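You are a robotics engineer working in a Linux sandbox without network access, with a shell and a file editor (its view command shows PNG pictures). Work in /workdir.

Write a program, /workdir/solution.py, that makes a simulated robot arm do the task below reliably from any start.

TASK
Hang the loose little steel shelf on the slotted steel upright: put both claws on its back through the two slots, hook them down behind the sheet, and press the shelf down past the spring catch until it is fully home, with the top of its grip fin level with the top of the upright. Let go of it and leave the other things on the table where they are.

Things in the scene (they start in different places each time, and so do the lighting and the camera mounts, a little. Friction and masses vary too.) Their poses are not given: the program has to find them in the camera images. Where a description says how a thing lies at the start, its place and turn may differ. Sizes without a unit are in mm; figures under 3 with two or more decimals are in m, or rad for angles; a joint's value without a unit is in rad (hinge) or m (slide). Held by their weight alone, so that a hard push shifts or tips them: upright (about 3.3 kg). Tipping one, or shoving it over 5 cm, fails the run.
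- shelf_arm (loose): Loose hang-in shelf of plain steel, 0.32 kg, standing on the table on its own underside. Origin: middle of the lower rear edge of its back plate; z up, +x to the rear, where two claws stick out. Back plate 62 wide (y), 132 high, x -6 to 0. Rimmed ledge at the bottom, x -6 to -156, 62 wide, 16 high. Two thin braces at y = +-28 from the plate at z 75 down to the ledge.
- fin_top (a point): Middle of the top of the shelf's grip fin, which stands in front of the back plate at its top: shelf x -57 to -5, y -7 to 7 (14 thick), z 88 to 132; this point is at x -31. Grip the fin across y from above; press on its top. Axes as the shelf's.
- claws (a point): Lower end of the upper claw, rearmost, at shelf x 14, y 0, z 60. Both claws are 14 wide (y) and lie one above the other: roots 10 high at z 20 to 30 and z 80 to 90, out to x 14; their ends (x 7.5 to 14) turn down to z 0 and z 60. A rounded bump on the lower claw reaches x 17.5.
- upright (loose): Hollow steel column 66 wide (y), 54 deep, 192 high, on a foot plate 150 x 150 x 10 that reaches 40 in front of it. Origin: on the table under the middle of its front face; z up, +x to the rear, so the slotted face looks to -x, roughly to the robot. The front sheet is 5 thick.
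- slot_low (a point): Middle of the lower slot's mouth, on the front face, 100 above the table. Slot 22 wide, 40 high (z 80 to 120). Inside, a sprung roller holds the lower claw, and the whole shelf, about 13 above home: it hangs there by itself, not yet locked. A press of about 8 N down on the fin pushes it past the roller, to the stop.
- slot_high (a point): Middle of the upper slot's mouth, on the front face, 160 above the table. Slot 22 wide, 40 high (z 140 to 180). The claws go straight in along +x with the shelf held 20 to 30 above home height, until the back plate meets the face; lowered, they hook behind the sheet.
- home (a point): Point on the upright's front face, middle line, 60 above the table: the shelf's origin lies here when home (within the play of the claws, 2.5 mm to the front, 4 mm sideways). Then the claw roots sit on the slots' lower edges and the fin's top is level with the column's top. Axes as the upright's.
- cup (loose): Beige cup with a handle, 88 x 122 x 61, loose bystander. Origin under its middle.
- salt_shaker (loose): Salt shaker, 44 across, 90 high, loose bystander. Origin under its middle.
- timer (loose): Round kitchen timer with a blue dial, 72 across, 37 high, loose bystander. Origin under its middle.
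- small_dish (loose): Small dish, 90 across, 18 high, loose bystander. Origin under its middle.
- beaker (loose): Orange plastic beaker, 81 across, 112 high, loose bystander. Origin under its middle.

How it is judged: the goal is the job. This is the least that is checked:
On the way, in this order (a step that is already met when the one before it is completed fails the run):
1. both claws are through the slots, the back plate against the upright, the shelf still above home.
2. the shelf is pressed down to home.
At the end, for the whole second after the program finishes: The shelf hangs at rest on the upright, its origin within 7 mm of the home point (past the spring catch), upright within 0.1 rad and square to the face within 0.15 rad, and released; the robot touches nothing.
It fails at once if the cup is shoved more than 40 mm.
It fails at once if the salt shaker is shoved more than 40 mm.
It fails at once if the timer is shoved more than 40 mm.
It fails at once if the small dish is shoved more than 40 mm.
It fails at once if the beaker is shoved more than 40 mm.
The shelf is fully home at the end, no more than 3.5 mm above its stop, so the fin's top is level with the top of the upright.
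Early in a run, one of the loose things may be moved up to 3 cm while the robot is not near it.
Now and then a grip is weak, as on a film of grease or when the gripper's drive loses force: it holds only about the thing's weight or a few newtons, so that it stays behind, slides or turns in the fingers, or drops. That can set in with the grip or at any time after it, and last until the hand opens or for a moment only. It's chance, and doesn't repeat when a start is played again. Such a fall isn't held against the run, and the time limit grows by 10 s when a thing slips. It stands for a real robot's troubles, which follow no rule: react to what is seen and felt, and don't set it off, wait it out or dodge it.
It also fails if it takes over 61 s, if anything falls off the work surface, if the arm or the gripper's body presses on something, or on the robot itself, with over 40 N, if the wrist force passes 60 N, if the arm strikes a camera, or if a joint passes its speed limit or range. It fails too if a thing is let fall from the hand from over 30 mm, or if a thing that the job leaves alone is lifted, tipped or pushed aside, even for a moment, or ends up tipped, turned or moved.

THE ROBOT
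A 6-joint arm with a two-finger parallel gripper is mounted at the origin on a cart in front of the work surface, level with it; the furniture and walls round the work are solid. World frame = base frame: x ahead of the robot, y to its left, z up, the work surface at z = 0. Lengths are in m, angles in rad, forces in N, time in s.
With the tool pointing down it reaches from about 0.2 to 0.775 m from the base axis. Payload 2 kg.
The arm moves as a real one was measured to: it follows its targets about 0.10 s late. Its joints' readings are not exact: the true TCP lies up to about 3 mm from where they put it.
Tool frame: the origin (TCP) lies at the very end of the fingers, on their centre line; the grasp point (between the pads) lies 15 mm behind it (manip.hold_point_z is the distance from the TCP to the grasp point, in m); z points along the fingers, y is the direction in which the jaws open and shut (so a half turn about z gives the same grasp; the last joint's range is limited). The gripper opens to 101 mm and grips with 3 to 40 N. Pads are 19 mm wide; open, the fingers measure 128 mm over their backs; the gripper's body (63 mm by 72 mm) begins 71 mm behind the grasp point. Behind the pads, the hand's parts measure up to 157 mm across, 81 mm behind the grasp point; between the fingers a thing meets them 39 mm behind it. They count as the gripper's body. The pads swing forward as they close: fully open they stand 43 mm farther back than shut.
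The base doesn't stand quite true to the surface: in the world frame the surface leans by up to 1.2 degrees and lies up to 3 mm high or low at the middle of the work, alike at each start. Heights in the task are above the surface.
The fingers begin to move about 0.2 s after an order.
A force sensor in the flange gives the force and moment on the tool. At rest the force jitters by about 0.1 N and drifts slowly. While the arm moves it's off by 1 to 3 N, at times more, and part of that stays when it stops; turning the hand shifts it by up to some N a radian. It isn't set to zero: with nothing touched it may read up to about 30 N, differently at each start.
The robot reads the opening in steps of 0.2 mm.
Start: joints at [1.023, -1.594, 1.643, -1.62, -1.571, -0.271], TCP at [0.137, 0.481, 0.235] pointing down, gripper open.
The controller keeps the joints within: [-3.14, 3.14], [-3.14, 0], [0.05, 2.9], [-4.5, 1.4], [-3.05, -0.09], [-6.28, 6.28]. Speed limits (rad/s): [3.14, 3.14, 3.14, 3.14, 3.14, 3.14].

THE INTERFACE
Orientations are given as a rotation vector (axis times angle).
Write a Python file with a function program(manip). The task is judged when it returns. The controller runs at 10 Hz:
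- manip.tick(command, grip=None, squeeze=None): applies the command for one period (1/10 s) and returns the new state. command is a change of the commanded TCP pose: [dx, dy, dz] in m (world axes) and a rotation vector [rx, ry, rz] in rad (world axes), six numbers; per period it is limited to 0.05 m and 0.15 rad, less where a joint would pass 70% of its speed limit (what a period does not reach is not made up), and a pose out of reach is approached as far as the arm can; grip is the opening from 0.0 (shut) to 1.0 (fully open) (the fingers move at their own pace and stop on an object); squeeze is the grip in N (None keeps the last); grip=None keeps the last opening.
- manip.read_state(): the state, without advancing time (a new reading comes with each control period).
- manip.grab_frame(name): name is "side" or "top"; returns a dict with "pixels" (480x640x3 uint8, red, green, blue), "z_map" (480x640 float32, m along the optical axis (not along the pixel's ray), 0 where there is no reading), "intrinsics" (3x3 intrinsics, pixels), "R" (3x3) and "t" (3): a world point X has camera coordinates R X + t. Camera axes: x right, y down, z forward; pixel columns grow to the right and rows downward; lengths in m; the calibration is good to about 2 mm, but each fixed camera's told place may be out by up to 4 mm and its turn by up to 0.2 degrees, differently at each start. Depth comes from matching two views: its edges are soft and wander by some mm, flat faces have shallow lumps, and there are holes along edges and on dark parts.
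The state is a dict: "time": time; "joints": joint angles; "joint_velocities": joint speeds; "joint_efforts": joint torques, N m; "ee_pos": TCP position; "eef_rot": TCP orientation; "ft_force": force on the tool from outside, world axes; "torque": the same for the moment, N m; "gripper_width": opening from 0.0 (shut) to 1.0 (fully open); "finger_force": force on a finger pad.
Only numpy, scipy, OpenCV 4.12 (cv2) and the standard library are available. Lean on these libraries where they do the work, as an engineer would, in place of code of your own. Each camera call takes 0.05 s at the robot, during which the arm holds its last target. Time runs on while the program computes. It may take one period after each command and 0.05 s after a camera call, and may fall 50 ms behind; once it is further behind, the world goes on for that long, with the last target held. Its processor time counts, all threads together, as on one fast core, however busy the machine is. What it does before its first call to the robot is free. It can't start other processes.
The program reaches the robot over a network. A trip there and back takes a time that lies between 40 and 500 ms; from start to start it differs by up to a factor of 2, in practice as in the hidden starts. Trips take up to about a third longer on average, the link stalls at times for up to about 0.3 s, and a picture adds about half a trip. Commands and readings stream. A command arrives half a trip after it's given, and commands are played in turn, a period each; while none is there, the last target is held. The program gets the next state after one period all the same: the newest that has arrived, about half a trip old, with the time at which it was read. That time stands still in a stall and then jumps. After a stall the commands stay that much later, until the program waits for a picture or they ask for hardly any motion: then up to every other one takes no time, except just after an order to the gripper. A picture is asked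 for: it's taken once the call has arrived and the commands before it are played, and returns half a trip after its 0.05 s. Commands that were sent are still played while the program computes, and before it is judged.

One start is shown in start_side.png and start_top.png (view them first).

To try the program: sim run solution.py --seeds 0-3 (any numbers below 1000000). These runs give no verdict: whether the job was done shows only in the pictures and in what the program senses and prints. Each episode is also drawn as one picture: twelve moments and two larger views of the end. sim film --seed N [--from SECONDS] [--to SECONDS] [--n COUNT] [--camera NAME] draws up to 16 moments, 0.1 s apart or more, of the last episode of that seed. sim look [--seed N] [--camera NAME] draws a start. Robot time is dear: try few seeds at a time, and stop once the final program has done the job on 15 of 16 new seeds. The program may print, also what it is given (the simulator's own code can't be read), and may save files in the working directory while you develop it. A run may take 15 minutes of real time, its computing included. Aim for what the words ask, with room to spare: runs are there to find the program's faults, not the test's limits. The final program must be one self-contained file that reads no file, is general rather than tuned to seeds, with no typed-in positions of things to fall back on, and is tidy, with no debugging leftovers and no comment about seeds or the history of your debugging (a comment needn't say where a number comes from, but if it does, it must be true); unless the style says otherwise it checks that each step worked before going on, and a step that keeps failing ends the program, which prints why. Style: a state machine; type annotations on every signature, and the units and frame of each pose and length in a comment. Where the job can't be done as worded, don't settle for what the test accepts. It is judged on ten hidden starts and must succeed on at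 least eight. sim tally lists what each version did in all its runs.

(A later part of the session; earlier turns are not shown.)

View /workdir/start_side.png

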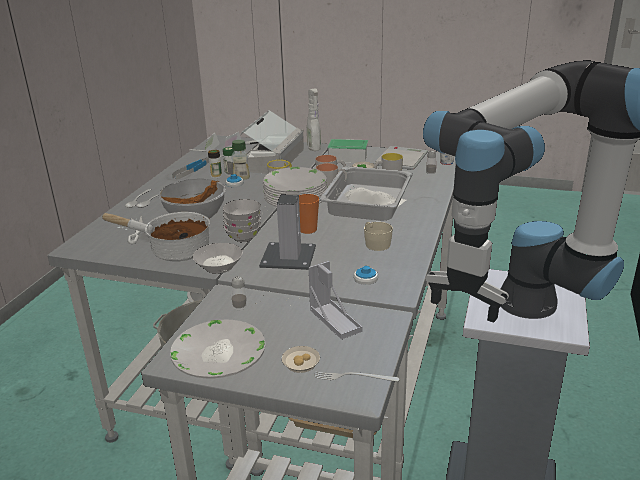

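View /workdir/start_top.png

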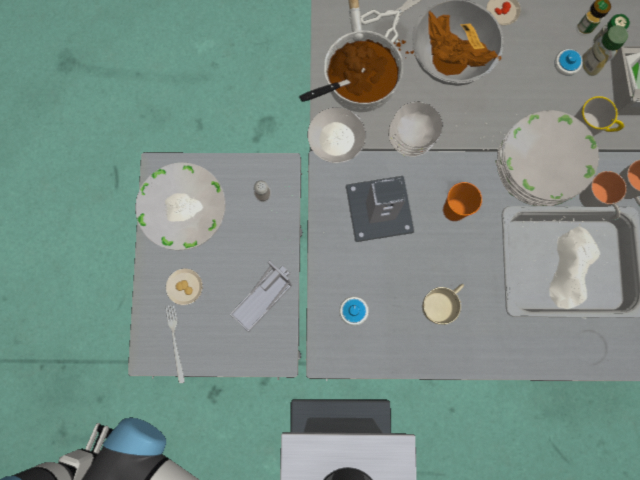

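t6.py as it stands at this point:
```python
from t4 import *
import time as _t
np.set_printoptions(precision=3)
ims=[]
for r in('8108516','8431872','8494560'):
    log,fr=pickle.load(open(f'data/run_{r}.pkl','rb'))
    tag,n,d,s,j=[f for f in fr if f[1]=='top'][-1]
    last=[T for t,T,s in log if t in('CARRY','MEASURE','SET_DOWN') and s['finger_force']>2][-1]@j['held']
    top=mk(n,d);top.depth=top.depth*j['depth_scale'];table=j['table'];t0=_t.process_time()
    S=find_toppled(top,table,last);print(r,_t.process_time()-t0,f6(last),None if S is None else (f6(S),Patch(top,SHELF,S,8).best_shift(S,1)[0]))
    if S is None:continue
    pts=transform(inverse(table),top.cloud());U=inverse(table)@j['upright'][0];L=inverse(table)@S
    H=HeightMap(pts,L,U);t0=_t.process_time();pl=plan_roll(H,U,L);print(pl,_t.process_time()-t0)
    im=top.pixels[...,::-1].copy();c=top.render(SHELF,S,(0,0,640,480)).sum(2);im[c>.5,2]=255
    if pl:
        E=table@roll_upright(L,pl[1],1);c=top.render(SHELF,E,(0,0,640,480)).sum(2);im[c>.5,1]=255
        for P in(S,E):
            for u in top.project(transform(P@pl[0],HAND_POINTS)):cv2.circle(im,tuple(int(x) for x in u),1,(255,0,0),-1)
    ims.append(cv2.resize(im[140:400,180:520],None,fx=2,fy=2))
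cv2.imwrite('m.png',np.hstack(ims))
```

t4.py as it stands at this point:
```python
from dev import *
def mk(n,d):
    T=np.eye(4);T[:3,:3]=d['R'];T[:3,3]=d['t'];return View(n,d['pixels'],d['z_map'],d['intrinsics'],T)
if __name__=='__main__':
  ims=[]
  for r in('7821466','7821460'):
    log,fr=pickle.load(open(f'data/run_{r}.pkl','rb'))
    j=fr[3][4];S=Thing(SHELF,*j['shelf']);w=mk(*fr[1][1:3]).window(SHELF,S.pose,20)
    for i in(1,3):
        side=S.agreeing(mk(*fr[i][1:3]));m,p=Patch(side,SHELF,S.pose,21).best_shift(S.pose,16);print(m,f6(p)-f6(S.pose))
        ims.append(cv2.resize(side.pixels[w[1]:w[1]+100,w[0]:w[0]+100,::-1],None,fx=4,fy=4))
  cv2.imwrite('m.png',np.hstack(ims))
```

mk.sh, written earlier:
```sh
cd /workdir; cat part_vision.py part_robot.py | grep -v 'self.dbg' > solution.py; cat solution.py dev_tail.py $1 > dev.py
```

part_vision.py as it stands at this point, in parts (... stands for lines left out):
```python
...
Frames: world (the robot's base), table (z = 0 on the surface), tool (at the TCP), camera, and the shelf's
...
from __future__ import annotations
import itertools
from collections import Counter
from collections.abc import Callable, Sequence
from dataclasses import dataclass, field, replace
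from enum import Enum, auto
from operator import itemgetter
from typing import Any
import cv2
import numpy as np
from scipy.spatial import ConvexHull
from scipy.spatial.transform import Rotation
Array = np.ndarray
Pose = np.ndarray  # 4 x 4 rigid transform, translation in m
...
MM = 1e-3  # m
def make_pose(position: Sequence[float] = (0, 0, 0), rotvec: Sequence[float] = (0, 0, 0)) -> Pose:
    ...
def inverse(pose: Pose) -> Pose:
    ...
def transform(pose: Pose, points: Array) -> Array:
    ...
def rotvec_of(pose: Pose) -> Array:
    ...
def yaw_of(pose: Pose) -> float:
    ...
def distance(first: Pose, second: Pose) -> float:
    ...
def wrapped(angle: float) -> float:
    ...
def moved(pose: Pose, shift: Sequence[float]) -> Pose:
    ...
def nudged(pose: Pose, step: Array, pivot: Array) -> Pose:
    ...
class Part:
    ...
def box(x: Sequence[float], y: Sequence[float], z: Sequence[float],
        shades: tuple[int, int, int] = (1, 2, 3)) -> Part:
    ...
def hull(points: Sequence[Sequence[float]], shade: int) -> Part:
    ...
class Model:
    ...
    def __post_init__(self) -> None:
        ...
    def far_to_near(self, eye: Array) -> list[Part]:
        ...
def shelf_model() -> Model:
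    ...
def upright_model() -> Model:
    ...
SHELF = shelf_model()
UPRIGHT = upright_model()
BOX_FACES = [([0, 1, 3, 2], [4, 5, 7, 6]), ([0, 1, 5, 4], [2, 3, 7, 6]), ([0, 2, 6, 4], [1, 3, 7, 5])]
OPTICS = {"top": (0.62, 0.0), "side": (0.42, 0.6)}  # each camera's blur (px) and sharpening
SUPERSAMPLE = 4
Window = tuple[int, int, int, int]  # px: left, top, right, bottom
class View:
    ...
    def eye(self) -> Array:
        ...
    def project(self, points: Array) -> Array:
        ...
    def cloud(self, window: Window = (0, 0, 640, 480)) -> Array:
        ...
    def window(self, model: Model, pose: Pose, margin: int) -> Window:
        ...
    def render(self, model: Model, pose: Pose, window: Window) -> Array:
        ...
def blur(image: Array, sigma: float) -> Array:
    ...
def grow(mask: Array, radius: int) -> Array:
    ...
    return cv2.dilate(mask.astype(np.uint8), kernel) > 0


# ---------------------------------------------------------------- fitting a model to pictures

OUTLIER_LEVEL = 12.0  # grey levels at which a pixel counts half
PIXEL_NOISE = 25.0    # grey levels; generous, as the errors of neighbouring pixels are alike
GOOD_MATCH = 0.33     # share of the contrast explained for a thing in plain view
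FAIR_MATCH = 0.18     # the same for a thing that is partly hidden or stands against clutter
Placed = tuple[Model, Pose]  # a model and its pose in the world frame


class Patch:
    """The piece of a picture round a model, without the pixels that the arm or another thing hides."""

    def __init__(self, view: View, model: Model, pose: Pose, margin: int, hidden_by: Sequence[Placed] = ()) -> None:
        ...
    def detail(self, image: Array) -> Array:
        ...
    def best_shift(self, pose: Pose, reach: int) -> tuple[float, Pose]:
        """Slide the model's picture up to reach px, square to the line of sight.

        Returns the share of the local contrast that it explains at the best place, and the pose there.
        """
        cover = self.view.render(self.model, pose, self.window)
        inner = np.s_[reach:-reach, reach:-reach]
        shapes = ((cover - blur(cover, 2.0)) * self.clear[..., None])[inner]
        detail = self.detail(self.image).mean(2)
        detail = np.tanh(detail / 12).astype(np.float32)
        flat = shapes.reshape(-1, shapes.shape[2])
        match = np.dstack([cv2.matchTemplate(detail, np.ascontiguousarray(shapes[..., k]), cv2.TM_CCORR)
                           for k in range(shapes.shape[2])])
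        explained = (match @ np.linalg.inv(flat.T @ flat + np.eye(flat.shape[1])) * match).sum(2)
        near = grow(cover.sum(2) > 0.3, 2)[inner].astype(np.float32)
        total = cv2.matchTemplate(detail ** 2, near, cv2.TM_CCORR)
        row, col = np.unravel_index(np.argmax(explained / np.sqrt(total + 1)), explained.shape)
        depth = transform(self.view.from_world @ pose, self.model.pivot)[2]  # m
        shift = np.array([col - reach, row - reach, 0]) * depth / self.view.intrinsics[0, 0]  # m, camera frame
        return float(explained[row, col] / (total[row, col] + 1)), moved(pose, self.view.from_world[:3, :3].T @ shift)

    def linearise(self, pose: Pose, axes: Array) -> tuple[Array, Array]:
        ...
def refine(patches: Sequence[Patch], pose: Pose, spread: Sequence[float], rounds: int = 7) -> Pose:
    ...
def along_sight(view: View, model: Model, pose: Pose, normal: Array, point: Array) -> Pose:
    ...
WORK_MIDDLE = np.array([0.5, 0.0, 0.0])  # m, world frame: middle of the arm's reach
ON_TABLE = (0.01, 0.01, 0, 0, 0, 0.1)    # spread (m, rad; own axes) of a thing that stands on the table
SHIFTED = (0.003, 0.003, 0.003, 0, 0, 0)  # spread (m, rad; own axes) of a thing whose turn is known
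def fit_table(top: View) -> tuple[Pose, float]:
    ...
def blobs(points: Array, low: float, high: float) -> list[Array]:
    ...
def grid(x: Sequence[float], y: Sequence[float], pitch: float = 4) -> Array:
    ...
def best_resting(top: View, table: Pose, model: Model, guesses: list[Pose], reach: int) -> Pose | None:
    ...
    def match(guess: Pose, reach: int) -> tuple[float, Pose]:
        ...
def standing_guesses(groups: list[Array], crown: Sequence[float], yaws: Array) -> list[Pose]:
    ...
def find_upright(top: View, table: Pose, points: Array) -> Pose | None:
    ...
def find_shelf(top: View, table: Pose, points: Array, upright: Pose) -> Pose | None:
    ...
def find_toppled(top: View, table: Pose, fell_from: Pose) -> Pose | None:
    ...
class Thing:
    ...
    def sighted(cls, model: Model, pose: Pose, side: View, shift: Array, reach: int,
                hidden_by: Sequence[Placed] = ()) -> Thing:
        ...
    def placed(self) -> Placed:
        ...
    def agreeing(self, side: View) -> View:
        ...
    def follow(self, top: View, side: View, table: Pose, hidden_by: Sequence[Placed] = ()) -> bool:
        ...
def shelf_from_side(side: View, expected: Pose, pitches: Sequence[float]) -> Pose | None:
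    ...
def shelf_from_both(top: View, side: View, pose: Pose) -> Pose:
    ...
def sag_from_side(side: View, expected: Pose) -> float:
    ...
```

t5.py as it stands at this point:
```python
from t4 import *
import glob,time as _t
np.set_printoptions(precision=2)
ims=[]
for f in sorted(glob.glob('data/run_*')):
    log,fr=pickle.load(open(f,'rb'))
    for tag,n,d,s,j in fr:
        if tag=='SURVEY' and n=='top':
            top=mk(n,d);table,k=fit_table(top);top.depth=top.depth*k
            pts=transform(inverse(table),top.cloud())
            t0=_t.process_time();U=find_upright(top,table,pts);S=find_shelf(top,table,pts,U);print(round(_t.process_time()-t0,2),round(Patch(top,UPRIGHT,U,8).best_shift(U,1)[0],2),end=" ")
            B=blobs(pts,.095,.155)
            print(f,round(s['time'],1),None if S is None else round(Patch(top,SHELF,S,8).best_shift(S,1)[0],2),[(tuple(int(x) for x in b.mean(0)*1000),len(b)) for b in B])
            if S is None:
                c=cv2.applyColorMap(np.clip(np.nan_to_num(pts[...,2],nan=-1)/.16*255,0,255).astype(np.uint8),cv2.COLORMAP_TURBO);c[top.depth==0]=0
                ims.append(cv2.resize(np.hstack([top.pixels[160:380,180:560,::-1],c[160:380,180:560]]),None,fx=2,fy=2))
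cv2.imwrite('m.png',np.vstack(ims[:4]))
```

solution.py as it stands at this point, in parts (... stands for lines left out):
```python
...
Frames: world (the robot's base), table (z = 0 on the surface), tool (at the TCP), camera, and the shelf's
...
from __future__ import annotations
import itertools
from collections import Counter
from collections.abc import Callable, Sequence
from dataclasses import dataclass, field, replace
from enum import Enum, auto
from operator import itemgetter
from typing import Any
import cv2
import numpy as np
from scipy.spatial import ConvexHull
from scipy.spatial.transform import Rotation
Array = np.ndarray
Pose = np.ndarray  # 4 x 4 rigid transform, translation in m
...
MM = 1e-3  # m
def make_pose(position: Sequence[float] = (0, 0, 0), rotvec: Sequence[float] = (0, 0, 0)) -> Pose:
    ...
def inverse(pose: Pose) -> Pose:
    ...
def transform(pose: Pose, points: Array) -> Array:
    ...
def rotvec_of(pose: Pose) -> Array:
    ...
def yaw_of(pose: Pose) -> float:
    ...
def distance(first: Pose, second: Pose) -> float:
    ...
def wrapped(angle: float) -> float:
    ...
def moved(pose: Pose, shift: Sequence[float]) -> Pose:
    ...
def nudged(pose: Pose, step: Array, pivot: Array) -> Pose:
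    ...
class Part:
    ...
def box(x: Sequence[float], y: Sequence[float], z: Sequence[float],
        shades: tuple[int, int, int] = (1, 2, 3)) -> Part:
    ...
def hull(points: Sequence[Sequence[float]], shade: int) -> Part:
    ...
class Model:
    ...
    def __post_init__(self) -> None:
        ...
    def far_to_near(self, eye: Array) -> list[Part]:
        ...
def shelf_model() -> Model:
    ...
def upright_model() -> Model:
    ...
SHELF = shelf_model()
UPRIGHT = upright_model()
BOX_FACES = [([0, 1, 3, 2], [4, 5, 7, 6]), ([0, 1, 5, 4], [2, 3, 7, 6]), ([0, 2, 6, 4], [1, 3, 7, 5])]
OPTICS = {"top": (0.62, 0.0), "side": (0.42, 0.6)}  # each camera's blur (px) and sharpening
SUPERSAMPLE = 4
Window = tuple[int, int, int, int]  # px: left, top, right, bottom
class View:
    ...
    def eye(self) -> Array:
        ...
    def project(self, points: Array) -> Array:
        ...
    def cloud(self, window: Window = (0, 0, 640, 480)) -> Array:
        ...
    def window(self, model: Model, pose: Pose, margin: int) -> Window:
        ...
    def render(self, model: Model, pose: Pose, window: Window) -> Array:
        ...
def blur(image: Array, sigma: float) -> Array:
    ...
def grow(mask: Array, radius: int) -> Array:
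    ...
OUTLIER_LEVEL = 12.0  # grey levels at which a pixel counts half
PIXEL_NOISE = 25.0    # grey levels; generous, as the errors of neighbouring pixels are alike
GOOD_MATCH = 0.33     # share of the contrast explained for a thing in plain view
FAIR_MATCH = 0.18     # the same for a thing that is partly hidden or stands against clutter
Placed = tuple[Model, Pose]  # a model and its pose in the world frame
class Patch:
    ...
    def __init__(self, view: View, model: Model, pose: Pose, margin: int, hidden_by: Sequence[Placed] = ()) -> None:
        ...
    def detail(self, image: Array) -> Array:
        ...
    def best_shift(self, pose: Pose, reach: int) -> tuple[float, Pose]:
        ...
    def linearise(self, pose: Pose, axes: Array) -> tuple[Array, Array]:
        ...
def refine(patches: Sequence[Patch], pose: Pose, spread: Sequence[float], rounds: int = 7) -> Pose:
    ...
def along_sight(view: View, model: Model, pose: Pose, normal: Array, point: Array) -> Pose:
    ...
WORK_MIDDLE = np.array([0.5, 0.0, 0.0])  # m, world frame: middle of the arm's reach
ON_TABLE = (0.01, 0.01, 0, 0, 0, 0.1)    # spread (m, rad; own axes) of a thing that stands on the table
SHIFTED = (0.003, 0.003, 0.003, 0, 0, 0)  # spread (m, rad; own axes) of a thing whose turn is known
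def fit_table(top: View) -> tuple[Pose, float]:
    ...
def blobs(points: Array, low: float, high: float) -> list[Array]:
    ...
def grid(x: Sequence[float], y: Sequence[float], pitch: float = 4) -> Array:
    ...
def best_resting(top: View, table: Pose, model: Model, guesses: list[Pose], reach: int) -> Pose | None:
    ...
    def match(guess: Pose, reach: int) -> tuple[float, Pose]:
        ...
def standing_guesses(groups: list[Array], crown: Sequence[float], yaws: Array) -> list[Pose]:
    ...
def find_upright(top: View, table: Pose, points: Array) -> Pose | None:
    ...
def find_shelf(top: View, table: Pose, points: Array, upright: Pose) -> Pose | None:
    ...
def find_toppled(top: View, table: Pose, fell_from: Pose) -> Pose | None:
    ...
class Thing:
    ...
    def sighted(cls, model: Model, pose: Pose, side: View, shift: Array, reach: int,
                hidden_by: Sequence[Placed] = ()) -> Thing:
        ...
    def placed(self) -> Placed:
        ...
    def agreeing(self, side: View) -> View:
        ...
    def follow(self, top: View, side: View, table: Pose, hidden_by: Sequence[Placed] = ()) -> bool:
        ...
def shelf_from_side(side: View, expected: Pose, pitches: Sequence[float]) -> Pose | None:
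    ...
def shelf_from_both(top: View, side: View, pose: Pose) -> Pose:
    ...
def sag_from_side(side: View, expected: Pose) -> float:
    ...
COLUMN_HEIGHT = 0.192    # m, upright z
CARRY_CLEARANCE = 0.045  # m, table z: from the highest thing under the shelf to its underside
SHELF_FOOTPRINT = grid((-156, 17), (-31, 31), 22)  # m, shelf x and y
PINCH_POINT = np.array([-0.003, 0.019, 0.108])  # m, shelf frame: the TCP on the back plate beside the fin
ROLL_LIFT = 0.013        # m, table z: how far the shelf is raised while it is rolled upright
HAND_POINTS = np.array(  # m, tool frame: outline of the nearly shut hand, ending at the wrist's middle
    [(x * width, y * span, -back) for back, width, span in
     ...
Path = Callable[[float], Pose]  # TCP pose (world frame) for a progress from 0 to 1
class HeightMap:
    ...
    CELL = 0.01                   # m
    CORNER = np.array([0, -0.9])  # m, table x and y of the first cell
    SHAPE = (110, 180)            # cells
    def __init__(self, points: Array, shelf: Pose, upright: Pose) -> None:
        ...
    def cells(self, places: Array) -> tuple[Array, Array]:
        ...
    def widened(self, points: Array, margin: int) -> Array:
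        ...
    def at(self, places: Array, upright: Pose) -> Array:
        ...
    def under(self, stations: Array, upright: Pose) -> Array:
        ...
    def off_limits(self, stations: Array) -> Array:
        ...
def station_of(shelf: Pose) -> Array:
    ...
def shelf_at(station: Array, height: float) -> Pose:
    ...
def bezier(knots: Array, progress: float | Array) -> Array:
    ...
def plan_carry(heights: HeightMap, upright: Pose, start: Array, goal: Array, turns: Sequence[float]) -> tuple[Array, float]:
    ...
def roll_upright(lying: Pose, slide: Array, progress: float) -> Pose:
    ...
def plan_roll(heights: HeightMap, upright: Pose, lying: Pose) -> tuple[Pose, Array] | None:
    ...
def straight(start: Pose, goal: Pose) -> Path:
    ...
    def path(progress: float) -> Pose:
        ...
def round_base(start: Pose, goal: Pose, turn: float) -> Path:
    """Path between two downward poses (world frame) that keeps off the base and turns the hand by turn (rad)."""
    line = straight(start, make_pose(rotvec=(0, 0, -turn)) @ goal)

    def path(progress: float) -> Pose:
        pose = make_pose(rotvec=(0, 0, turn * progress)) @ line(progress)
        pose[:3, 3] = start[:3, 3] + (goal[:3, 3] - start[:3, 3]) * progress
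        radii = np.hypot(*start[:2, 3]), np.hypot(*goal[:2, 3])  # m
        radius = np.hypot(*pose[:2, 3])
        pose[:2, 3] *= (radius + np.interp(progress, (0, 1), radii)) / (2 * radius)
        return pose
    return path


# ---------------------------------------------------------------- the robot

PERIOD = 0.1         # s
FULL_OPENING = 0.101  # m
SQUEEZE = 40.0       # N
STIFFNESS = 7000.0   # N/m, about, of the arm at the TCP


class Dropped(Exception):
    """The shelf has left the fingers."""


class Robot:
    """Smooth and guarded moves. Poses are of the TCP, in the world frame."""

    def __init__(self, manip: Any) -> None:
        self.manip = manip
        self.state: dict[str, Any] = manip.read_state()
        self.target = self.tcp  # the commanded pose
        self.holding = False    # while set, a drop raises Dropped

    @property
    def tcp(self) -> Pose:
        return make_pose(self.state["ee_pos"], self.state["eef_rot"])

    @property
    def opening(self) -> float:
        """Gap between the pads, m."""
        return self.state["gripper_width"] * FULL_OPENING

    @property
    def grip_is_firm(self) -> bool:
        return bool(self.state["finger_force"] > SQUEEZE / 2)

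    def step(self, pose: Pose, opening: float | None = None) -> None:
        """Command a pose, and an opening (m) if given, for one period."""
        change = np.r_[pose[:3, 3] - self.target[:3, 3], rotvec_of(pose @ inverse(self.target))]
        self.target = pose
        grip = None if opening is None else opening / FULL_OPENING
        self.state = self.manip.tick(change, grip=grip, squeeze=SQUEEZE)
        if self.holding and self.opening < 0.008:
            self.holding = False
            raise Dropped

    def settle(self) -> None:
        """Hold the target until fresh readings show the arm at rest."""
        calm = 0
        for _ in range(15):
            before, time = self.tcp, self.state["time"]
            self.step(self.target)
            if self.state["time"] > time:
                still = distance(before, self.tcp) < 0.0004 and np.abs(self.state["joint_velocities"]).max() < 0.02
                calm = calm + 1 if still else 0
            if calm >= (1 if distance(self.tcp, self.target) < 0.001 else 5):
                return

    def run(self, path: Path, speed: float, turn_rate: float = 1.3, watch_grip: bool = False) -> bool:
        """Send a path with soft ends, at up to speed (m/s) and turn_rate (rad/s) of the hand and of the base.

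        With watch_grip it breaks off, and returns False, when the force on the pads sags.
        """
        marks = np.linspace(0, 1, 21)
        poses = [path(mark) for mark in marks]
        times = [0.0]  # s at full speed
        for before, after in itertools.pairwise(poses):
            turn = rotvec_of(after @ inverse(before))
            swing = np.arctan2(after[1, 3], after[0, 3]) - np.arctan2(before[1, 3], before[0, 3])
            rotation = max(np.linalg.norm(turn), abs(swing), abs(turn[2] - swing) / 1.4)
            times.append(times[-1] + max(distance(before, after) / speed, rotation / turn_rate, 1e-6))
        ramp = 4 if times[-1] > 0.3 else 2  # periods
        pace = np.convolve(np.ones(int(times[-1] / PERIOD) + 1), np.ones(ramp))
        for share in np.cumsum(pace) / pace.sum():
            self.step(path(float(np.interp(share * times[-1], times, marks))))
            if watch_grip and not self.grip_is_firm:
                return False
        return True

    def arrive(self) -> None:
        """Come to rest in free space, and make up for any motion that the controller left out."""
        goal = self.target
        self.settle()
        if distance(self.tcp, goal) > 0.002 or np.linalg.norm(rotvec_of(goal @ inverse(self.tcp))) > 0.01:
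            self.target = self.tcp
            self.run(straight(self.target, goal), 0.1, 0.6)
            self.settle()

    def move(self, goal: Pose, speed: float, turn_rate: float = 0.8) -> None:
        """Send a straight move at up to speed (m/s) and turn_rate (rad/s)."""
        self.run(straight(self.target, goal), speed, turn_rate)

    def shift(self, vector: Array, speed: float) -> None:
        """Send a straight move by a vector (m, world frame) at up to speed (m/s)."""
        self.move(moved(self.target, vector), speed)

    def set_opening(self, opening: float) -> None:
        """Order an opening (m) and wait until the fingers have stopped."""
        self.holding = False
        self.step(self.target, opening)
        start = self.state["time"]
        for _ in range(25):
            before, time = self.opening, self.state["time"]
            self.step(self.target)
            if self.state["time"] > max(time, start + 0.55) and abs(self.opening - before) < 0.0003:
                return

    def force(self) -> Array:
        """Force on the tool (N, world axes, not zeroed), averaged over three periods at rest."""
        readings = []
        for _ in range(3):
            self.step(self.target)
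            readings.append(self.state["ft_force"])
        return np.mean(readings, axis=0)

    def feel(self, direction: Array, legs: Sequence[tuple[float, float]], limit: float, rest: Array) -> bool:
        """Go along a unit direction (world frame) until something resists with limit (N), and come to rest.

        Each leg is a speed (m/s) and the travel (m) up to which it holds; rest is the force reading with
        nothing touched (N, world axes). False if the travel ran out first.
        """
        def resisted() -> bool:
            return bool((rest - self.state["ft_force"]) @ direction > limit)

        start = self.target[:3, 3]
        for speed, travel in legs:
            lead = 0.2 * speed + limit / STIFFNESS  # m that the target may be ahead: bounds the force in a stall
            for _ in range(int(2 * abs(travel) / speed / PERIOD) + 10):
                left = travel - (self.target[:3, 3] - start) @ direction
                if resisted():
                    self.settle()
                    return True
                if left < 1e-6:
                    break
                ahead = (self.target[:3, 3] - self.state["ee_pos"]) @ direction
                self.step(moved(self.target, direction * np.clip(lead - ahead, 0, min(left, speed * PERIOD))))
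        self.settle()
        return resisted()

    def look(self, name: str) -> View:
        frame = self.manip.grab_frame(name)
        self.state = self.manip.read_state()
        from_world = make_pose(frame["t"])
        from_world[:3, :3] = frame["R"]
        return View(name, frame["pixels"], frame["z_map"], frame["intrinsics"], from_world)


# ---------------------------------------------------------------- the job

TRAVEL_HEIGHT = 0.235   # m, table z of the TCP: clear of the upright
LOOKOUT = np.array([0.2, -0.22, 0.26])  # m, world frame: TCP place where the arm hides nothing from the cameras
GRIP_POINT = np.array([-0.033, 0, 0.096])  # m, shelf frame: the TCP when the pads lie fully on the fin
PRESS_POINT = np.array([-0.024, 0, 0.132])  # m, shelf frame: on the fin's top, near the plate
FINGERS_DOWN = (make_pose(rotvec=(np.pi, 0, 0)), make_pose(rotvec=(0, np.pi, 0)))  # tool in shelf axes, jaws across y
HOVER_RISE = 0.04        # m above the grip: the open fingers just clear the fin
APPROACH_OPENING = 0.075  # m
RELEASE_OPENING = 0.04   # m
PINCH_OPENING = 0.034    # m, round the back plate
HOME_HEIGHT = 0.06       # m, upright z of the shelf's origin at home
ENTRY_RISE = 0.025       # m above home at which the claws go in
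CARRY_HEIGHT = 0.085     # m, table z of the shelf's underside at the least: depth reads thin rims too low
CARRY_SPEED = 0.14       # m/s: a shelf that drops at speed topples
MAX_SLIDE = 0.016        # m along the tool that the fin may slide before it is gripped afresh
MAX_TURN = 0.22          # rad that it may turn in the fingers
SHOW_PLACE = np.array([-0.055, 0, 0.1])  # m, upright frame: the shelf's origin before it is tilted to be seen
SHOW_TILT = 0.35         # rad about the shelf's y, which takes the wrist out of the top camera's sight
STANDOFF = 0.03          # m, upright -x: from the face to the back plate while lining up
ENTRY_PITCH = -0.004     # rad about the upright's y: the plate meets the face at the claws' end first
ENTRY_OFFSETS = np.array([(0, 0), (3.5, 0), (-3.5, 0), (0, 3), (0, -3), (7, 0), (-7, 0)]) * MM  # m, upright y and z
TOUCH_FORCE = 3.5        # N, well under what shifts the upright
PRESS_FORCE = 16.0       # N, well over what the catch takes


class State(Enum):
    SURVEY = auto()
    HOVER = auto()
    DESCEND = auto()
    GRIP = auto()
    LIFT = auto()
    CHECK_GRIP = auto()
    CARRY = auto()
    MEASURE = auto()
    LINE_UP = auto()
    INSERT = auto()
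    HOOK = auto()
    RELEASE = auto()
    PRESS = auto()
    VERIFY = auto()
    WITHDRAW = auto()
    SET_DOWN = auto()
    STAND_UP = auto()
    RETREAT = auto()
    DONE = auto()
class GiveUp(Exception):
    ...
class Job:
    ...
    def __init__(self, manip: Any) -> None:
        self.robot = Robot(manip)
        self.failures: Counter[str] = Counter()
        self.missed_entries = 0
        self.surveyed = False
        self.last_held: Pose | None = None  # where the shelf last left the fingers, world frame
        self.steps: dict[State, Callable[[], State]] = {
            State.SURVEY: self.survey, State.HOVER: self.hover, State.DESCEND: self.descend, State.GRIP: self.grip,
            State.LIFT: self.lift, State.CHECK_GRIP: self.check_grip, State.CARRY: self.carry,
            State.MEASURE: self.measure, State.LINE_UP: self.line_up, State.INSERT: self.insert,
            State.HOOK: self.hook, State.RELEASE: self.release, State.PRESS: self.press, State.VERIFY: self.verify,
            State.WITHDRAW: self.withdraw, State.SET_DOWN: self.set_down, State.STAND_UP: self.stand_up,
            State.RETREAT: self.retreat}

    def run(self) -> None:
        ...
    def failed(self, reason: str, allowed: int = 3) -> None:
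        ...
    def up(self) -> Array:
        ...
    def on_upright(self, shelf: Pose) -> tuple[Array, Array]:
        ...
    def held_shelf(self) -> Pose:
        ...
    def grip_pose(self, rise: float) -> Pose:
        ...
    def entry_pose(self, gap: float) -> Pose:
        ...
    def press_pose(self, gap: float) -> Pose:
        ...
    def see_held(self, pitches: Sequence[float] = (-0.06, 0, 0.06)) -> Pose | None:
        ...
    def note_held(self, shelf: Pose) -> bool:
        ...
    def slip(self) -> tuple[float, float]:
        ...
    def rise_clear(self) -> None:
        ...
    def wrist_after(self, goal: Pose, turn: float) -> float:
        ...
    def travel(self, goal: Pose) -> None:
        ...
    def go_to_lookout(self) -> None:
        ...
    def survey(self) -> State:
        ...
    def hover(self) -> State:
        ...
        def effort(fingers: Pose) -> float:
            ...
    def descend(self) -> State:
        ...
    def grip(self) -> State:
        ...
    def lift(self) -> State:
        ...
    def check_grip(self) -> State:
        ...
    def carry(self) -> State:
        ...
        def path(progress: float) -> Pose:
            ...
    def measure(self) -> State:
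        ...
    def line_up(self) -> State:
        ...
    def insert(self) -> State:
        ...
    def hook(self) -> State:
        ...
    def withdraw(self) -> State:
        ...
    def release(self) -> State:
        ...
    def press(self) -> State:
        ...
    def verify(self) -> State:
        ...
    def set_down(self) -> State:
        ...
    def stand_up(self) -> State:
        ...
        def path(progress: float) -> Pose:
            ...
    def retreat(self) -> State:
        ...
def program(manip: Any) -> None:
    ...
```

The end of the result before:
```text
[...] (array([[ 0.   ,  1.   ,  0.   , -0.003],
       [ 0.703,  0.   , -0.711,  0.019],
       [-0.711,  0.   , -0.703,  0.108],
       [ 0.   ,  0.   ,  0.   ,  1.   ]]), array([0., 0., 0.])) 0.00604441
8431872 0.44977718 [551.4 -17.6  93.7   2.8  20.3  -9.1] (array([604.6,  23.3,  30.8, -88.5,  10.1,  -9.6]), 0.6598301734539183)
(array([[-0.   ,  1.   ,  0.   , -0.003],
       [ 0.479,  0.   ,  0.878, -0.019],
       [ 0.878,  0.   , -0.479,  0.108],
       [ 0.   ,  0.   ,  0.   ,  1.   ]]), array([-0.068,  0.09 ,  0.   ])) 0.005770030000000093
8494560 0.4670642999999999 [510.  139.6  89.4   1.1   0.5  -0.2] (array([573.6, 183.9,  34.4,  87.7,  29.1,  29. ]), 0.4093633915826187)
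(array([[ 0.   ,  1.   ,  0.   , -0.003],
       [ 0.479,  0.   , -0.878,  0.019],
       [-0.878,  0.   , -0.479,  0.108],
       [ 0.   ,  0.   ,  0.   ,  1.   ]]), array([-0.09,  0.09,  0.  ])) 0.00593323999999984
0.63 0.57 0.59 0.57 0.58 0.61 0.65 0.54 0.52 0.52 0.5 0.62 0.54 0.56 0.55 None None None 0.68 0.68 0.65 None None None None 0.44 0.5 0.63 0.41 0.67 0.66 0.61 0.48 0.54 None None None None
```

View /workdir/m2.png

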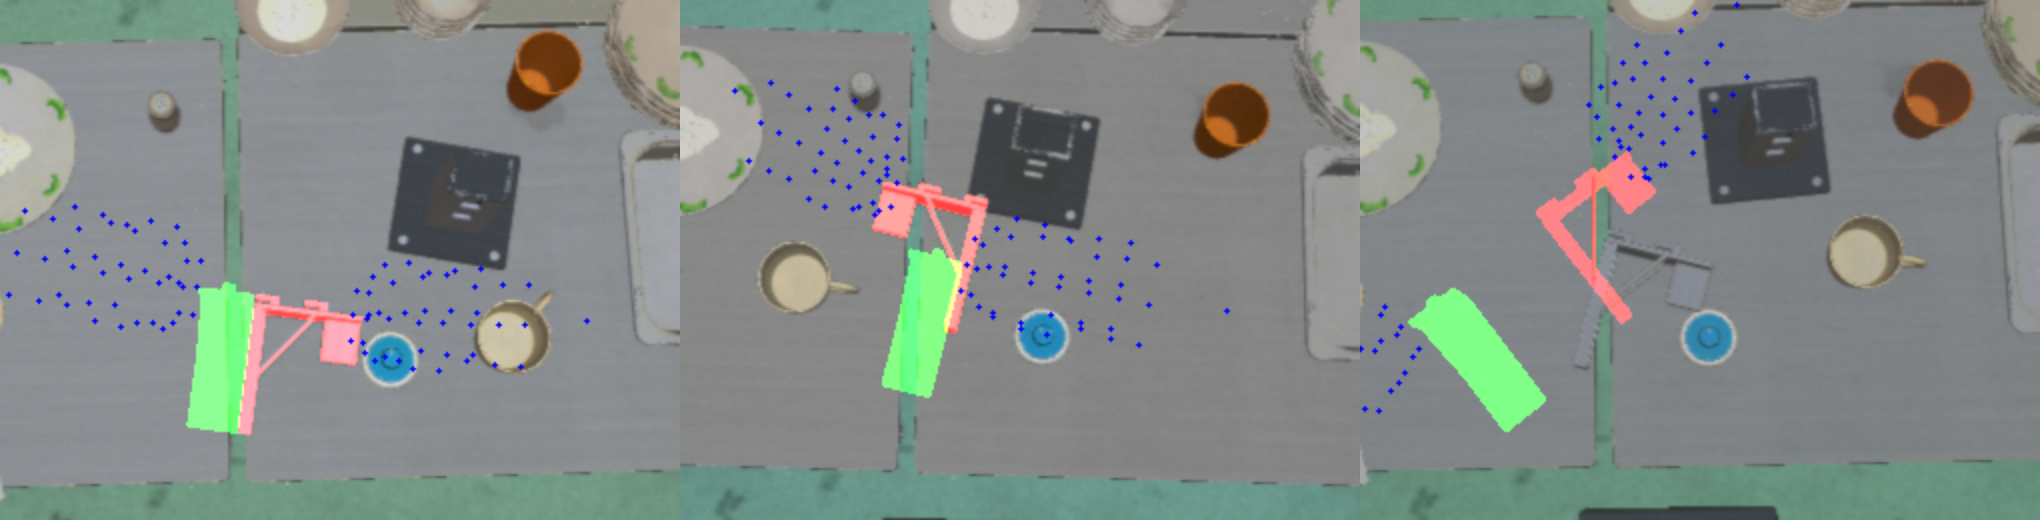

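```bash
cd /workdir; python3 - <<'E'
s=open('part_vision.py').read()
s=s.replace("total = cv2.matchTemplate(detail ** 2, near, cv2.TM_CCORR)","total = cv2.matchTemplate(detail ** 2 + CONTRAST_FLOOR, near, cv2.TM_CCORR) + 1")
s=s.replace("np.sqrt(total + 1)","np.sqrt(total)").replace("/ (total[row, col] + 1))","/ total[row, col])")
s=s.replace("GOOD_MATCH =","CONTRAST_FLOOR = 0.05  # added to each pixel's contrast, so that bare table matches nothing\nGOOD_MATCH =",1)
open('part_vision.py','w').write(s)
E
sh mk.sh; export OMP_NUM_THREADS=1; python3 t6.py | grep ^8;  python3 t5.py | cut -c1-50 | awk '{print $5}' | tr '\n' ' '
cat > t7.py <<'E'
from t4 import *
import glob,collections
R=collections.defaultdict(list)
for f in sorted(glob.glob('data/run_*')):
    log,fr=pickle.load(open(f,'rb'))
    for i,(tag,n,d,s,j) in enumerate(fr):
        if tag=='SURVEY' and s['time']<1 or n!='side' or 'upright' not in j:continue
        U=Thing(UPRIGHT,*j['upright']);S=Thing(SHELF,*j['shelf']);v=mk(n,d);T=make_pose(s['ee_pos'],s['eef_rot'])
        def sc(v,m,p,hid=()):return round(Patch(v,m,p,21,hid).best_shift(p,15)[0],2)
        if tag=='DESCEND':R[tag].append(sc(S.agreeing(v),SHELF,S.pose))
        if tag=='CHECK_GRIP':R[tag].append(sc(S.agreeing(v),SHELF,T@j['held']));R['Uc'].append(sc(U.agreeing(v),UPRIGHT,U.pose,[(SHELF,T@j['held'])]))
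        if tag in('MEASURE','LINE_UP','INSERT','HOOK'):R[tag].append(sc(U.agreeing(v),SHELF,T@j['held']))
        if tag=='MEASURE':R['Um'].append(sc(U.agreeing(v),UPRIGHT,U.pose,[(SHELF,T@j['held'])]));R['topM'].append(sc(mk(*fr[i-1][1:3]),SHELF,T@j['held']))
        H=U.pose@make_pose((0,0,.06))
        if tag=='VERIFY':R[tag].append(sc(U.agreeing(v),SHELF,H));R['topV'].append(sc(mk(*fr[i-1][1:3]),SHELF,H))
        if tag=='SURVEY':R['false'].append(sc(U.agreeing(v),SHELF,H));R['falsetop'].append(sc(mk(*fr[i-1][1:3]),SHELF,H))
for k,v in R.items():print(k,sorted(v))
E
python3 t7.py
```

```text
8108516 0.54393216 [428.5 126.2  85.7   1.    0.3  11.5] (array([491.9,  84.6,  30.6,  90.8,  -6.5,  -7.2]), 0.5625121691503705)
8431872 0.52644409 [551.4 -17.6  93.7   2.8  20.3  -9.1] (array([604.6,  23.3,  30.8, -88.5,  10.1,  -9.6]), 0.5779032677590319)
8494560 0.5723469599999997 [510.  139.6  89.4   1.1   0.5  -0.2] (array([549.2, 105.8,  33.2,  90.4, -11.5, -12.4]), 0.38886870966213694)
0.55 0.48 0.5 0.5 0.49 0.52 0.55 0.44 0.42 0.42 0.4 0.54 0.46 0.48 0.47 None None None 0.58 0.59 0.55 None None None None 0.36 0.42 0.52 0.34 0.56 0.55 0.52 0.41 0.44 None None None None MEASURE [0.02, 0.03, 0.03, 0.16, 0.17, 0.21, 0.26, 0.27, 0.28, 0.32, 0.33, 0.34, 0.35, 0.36, 0.36, 0.37, 0.39, 0.44, 0.45, 0.46]
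Um [0.18, 0.29, 0.3, 0.31, 0.31, 0.32, 0.32, 0.32, 0.32, 0.32, 0.33, 0.34, 0.34, 0.35, 0.38, 0.38, 0.41, 0.45, 0.48, 0.48]
topM [0.06, 0.08, 0.13, 0.19, 0.24, 0.24, 0.24, 0.26, 0.27, 0.31, 0.31, 0.31, 0.32, 0.32, 0.33, 0.34, 0.37, 0.37, 0.39, 0.42]
LINE_UP [0.04, 0.05, 0.21, 0.3, 0.33, 0.35, 0.35, 0.37, 0.38, 0.38, 0.38, 0.39, 0.41, 0.41, 0.42, 0.43, 0.46, 0.48]
INSERT [0.03, 0.25, 0.28, 0.31, 0.33, 0.33, 0.36, 0.36, 0.37, 0.38, 0.38, 0.39, 0.4, 0.41, 0.42, 0.43]
HOOK [0.25, 0.27, 0.29, 0.29, 0.3, 0.3, 0.32, 0.33, 0.34, 0.34, 0.36, 0.36, 0.4, 0.42, 0.43]
VERIFY [0.26, 0.32, 0.32, 0.33, 0.36, 0.36, 0.36, 0.37, 0.38, 0.39, 0.42, 0.42, 0.43, 0.45, 0.46]
topV [0.25, 0.26, 0.3, 0.3, 0.31, 0.33, 0.33, 0.35, 0.35, 0.36, 0.36, 0.39, 0.4, 0.41, 0.45]
false [0.04, 0.04, 0.05, 0.05, 0.05, 0.06, 0.06, 0.06, 0.06, 0.08, 0.08, 0.08, 0.08, 0.08, 0.1, 0.11, 0.12, 0.13]
falsetop [0.03, 0.03, 0.03, 0.04, 0.04, 0.04, 0.04, 0.04, 0.04, 0.04, 0.05, 0.05, 0.05, 0.05, 0.06, 0.06, 0.08, 0.19]
DESCEND [0.19, 0.21, 0.22, 0.24, 0.27, 0.3, 0.33, 0.36, 0.36, 0.36, 0.37, 0.37, 0.37, 0.39, 0.43, 0.43, 0.44, 0.45, 0.45, 0.45, 0.46, 0.47, 0.47, 0.47, 0.48, 0.48, 0.48, 0.48, 0.49, 0.49, 0.49, 0.49, 0.49, 0.49, 0.49, 0.5, 0.5, 0.51, 0.51, 0.52, 0.52, 0.52, 0.52, 0.52, 0.53, 0.53, 0.55, 0.55, 0.56, 0.57, 0.57, 0.58, 0.6]
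CHECK_GRIP [0.03, 0.25, 0.27, 0.29, 0.3, 0.33, 0.36, 0.36, 0.38, 0.39, 0.39, 0.43]
Uc [0.2, 0.22, 0.28, 0.31, 0.32, 0.34, 0.35, 0.35, 0.36, 0.37, 0.39, 0.41]
```

```bash
cd /workdir; sed -i 's/^GOOD_MATCH = 0.33/GOOD_MATCH = 0.25/; s/^FAIR_MATCH = 0.18/FAIR_MATCH = 0.15/' part_vision.py; sh mk.sh; cat > t8.py <<'E'
from t4 import *
import glob
ims=[]
for f in sorted(glob.glob('data/run_*')):
    log,fr=pickle.load(open(f,'rb'))
    for i,(tag,n,d,s,j) in enumerate(fr):
        if tag in('DESCEND',) and n=='side':
            S=Thing(SHELF,*j['shelf']);v=S.agreeing(mk(n,d));m,p=Patch(v,SHELF,S.pose,21).best_shift(S.pose,16)
            if m<.34:
                print(f,round(s['time'],1),round(m,2),f6(p)-f6(S.pose));w=v.window(SHELF,p,20)
                im=v.pixels[...,::-1].copy();c=v.render(SHELF,p,(0,0,640,480)).sum(2);im2=im.copy();im2[c>.5,2]=255
                ims.append(cv2.resize(np.vstack([x[w[1]:w[1]+110,w[0]:w[0]+110] for x in(im,im2)]),None,fx=2.5,fy=2.5))
cv2.imwrite('m2.png',np.hstack(ims))
E
python3 t8.py; python3 t6.py >/dev/null
```

View /workdir/m2.png

View /workdir/m.png

```text
data/run_8002281.pkl 5.1 0.3 [13.1 -0.8  8.3  0.   0.   0. ]
data/run_8107244.pkl 3.7 0.19 [ 2.1 -5.4 10.5  0.   0.   0. ]
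data/run_8107244.pkl 4.8 0.27 [0. 0. 0. 0. 0. 0.]
data/run_8107244.pkl 5.6 0.24 [0. 0. 0. 0. 0. 0.]
data/run_8107244.pkl 23.5 0.33 [0. 0. 0. 0. 0. 0.]
data/run_8432192.pkl 21.9 0.22 [0. 0. 0. 0. 0. 0.]
data/run_8432192.pkl 22.9 0.21 [0. 0. 0. 0. 0. 0.]
```

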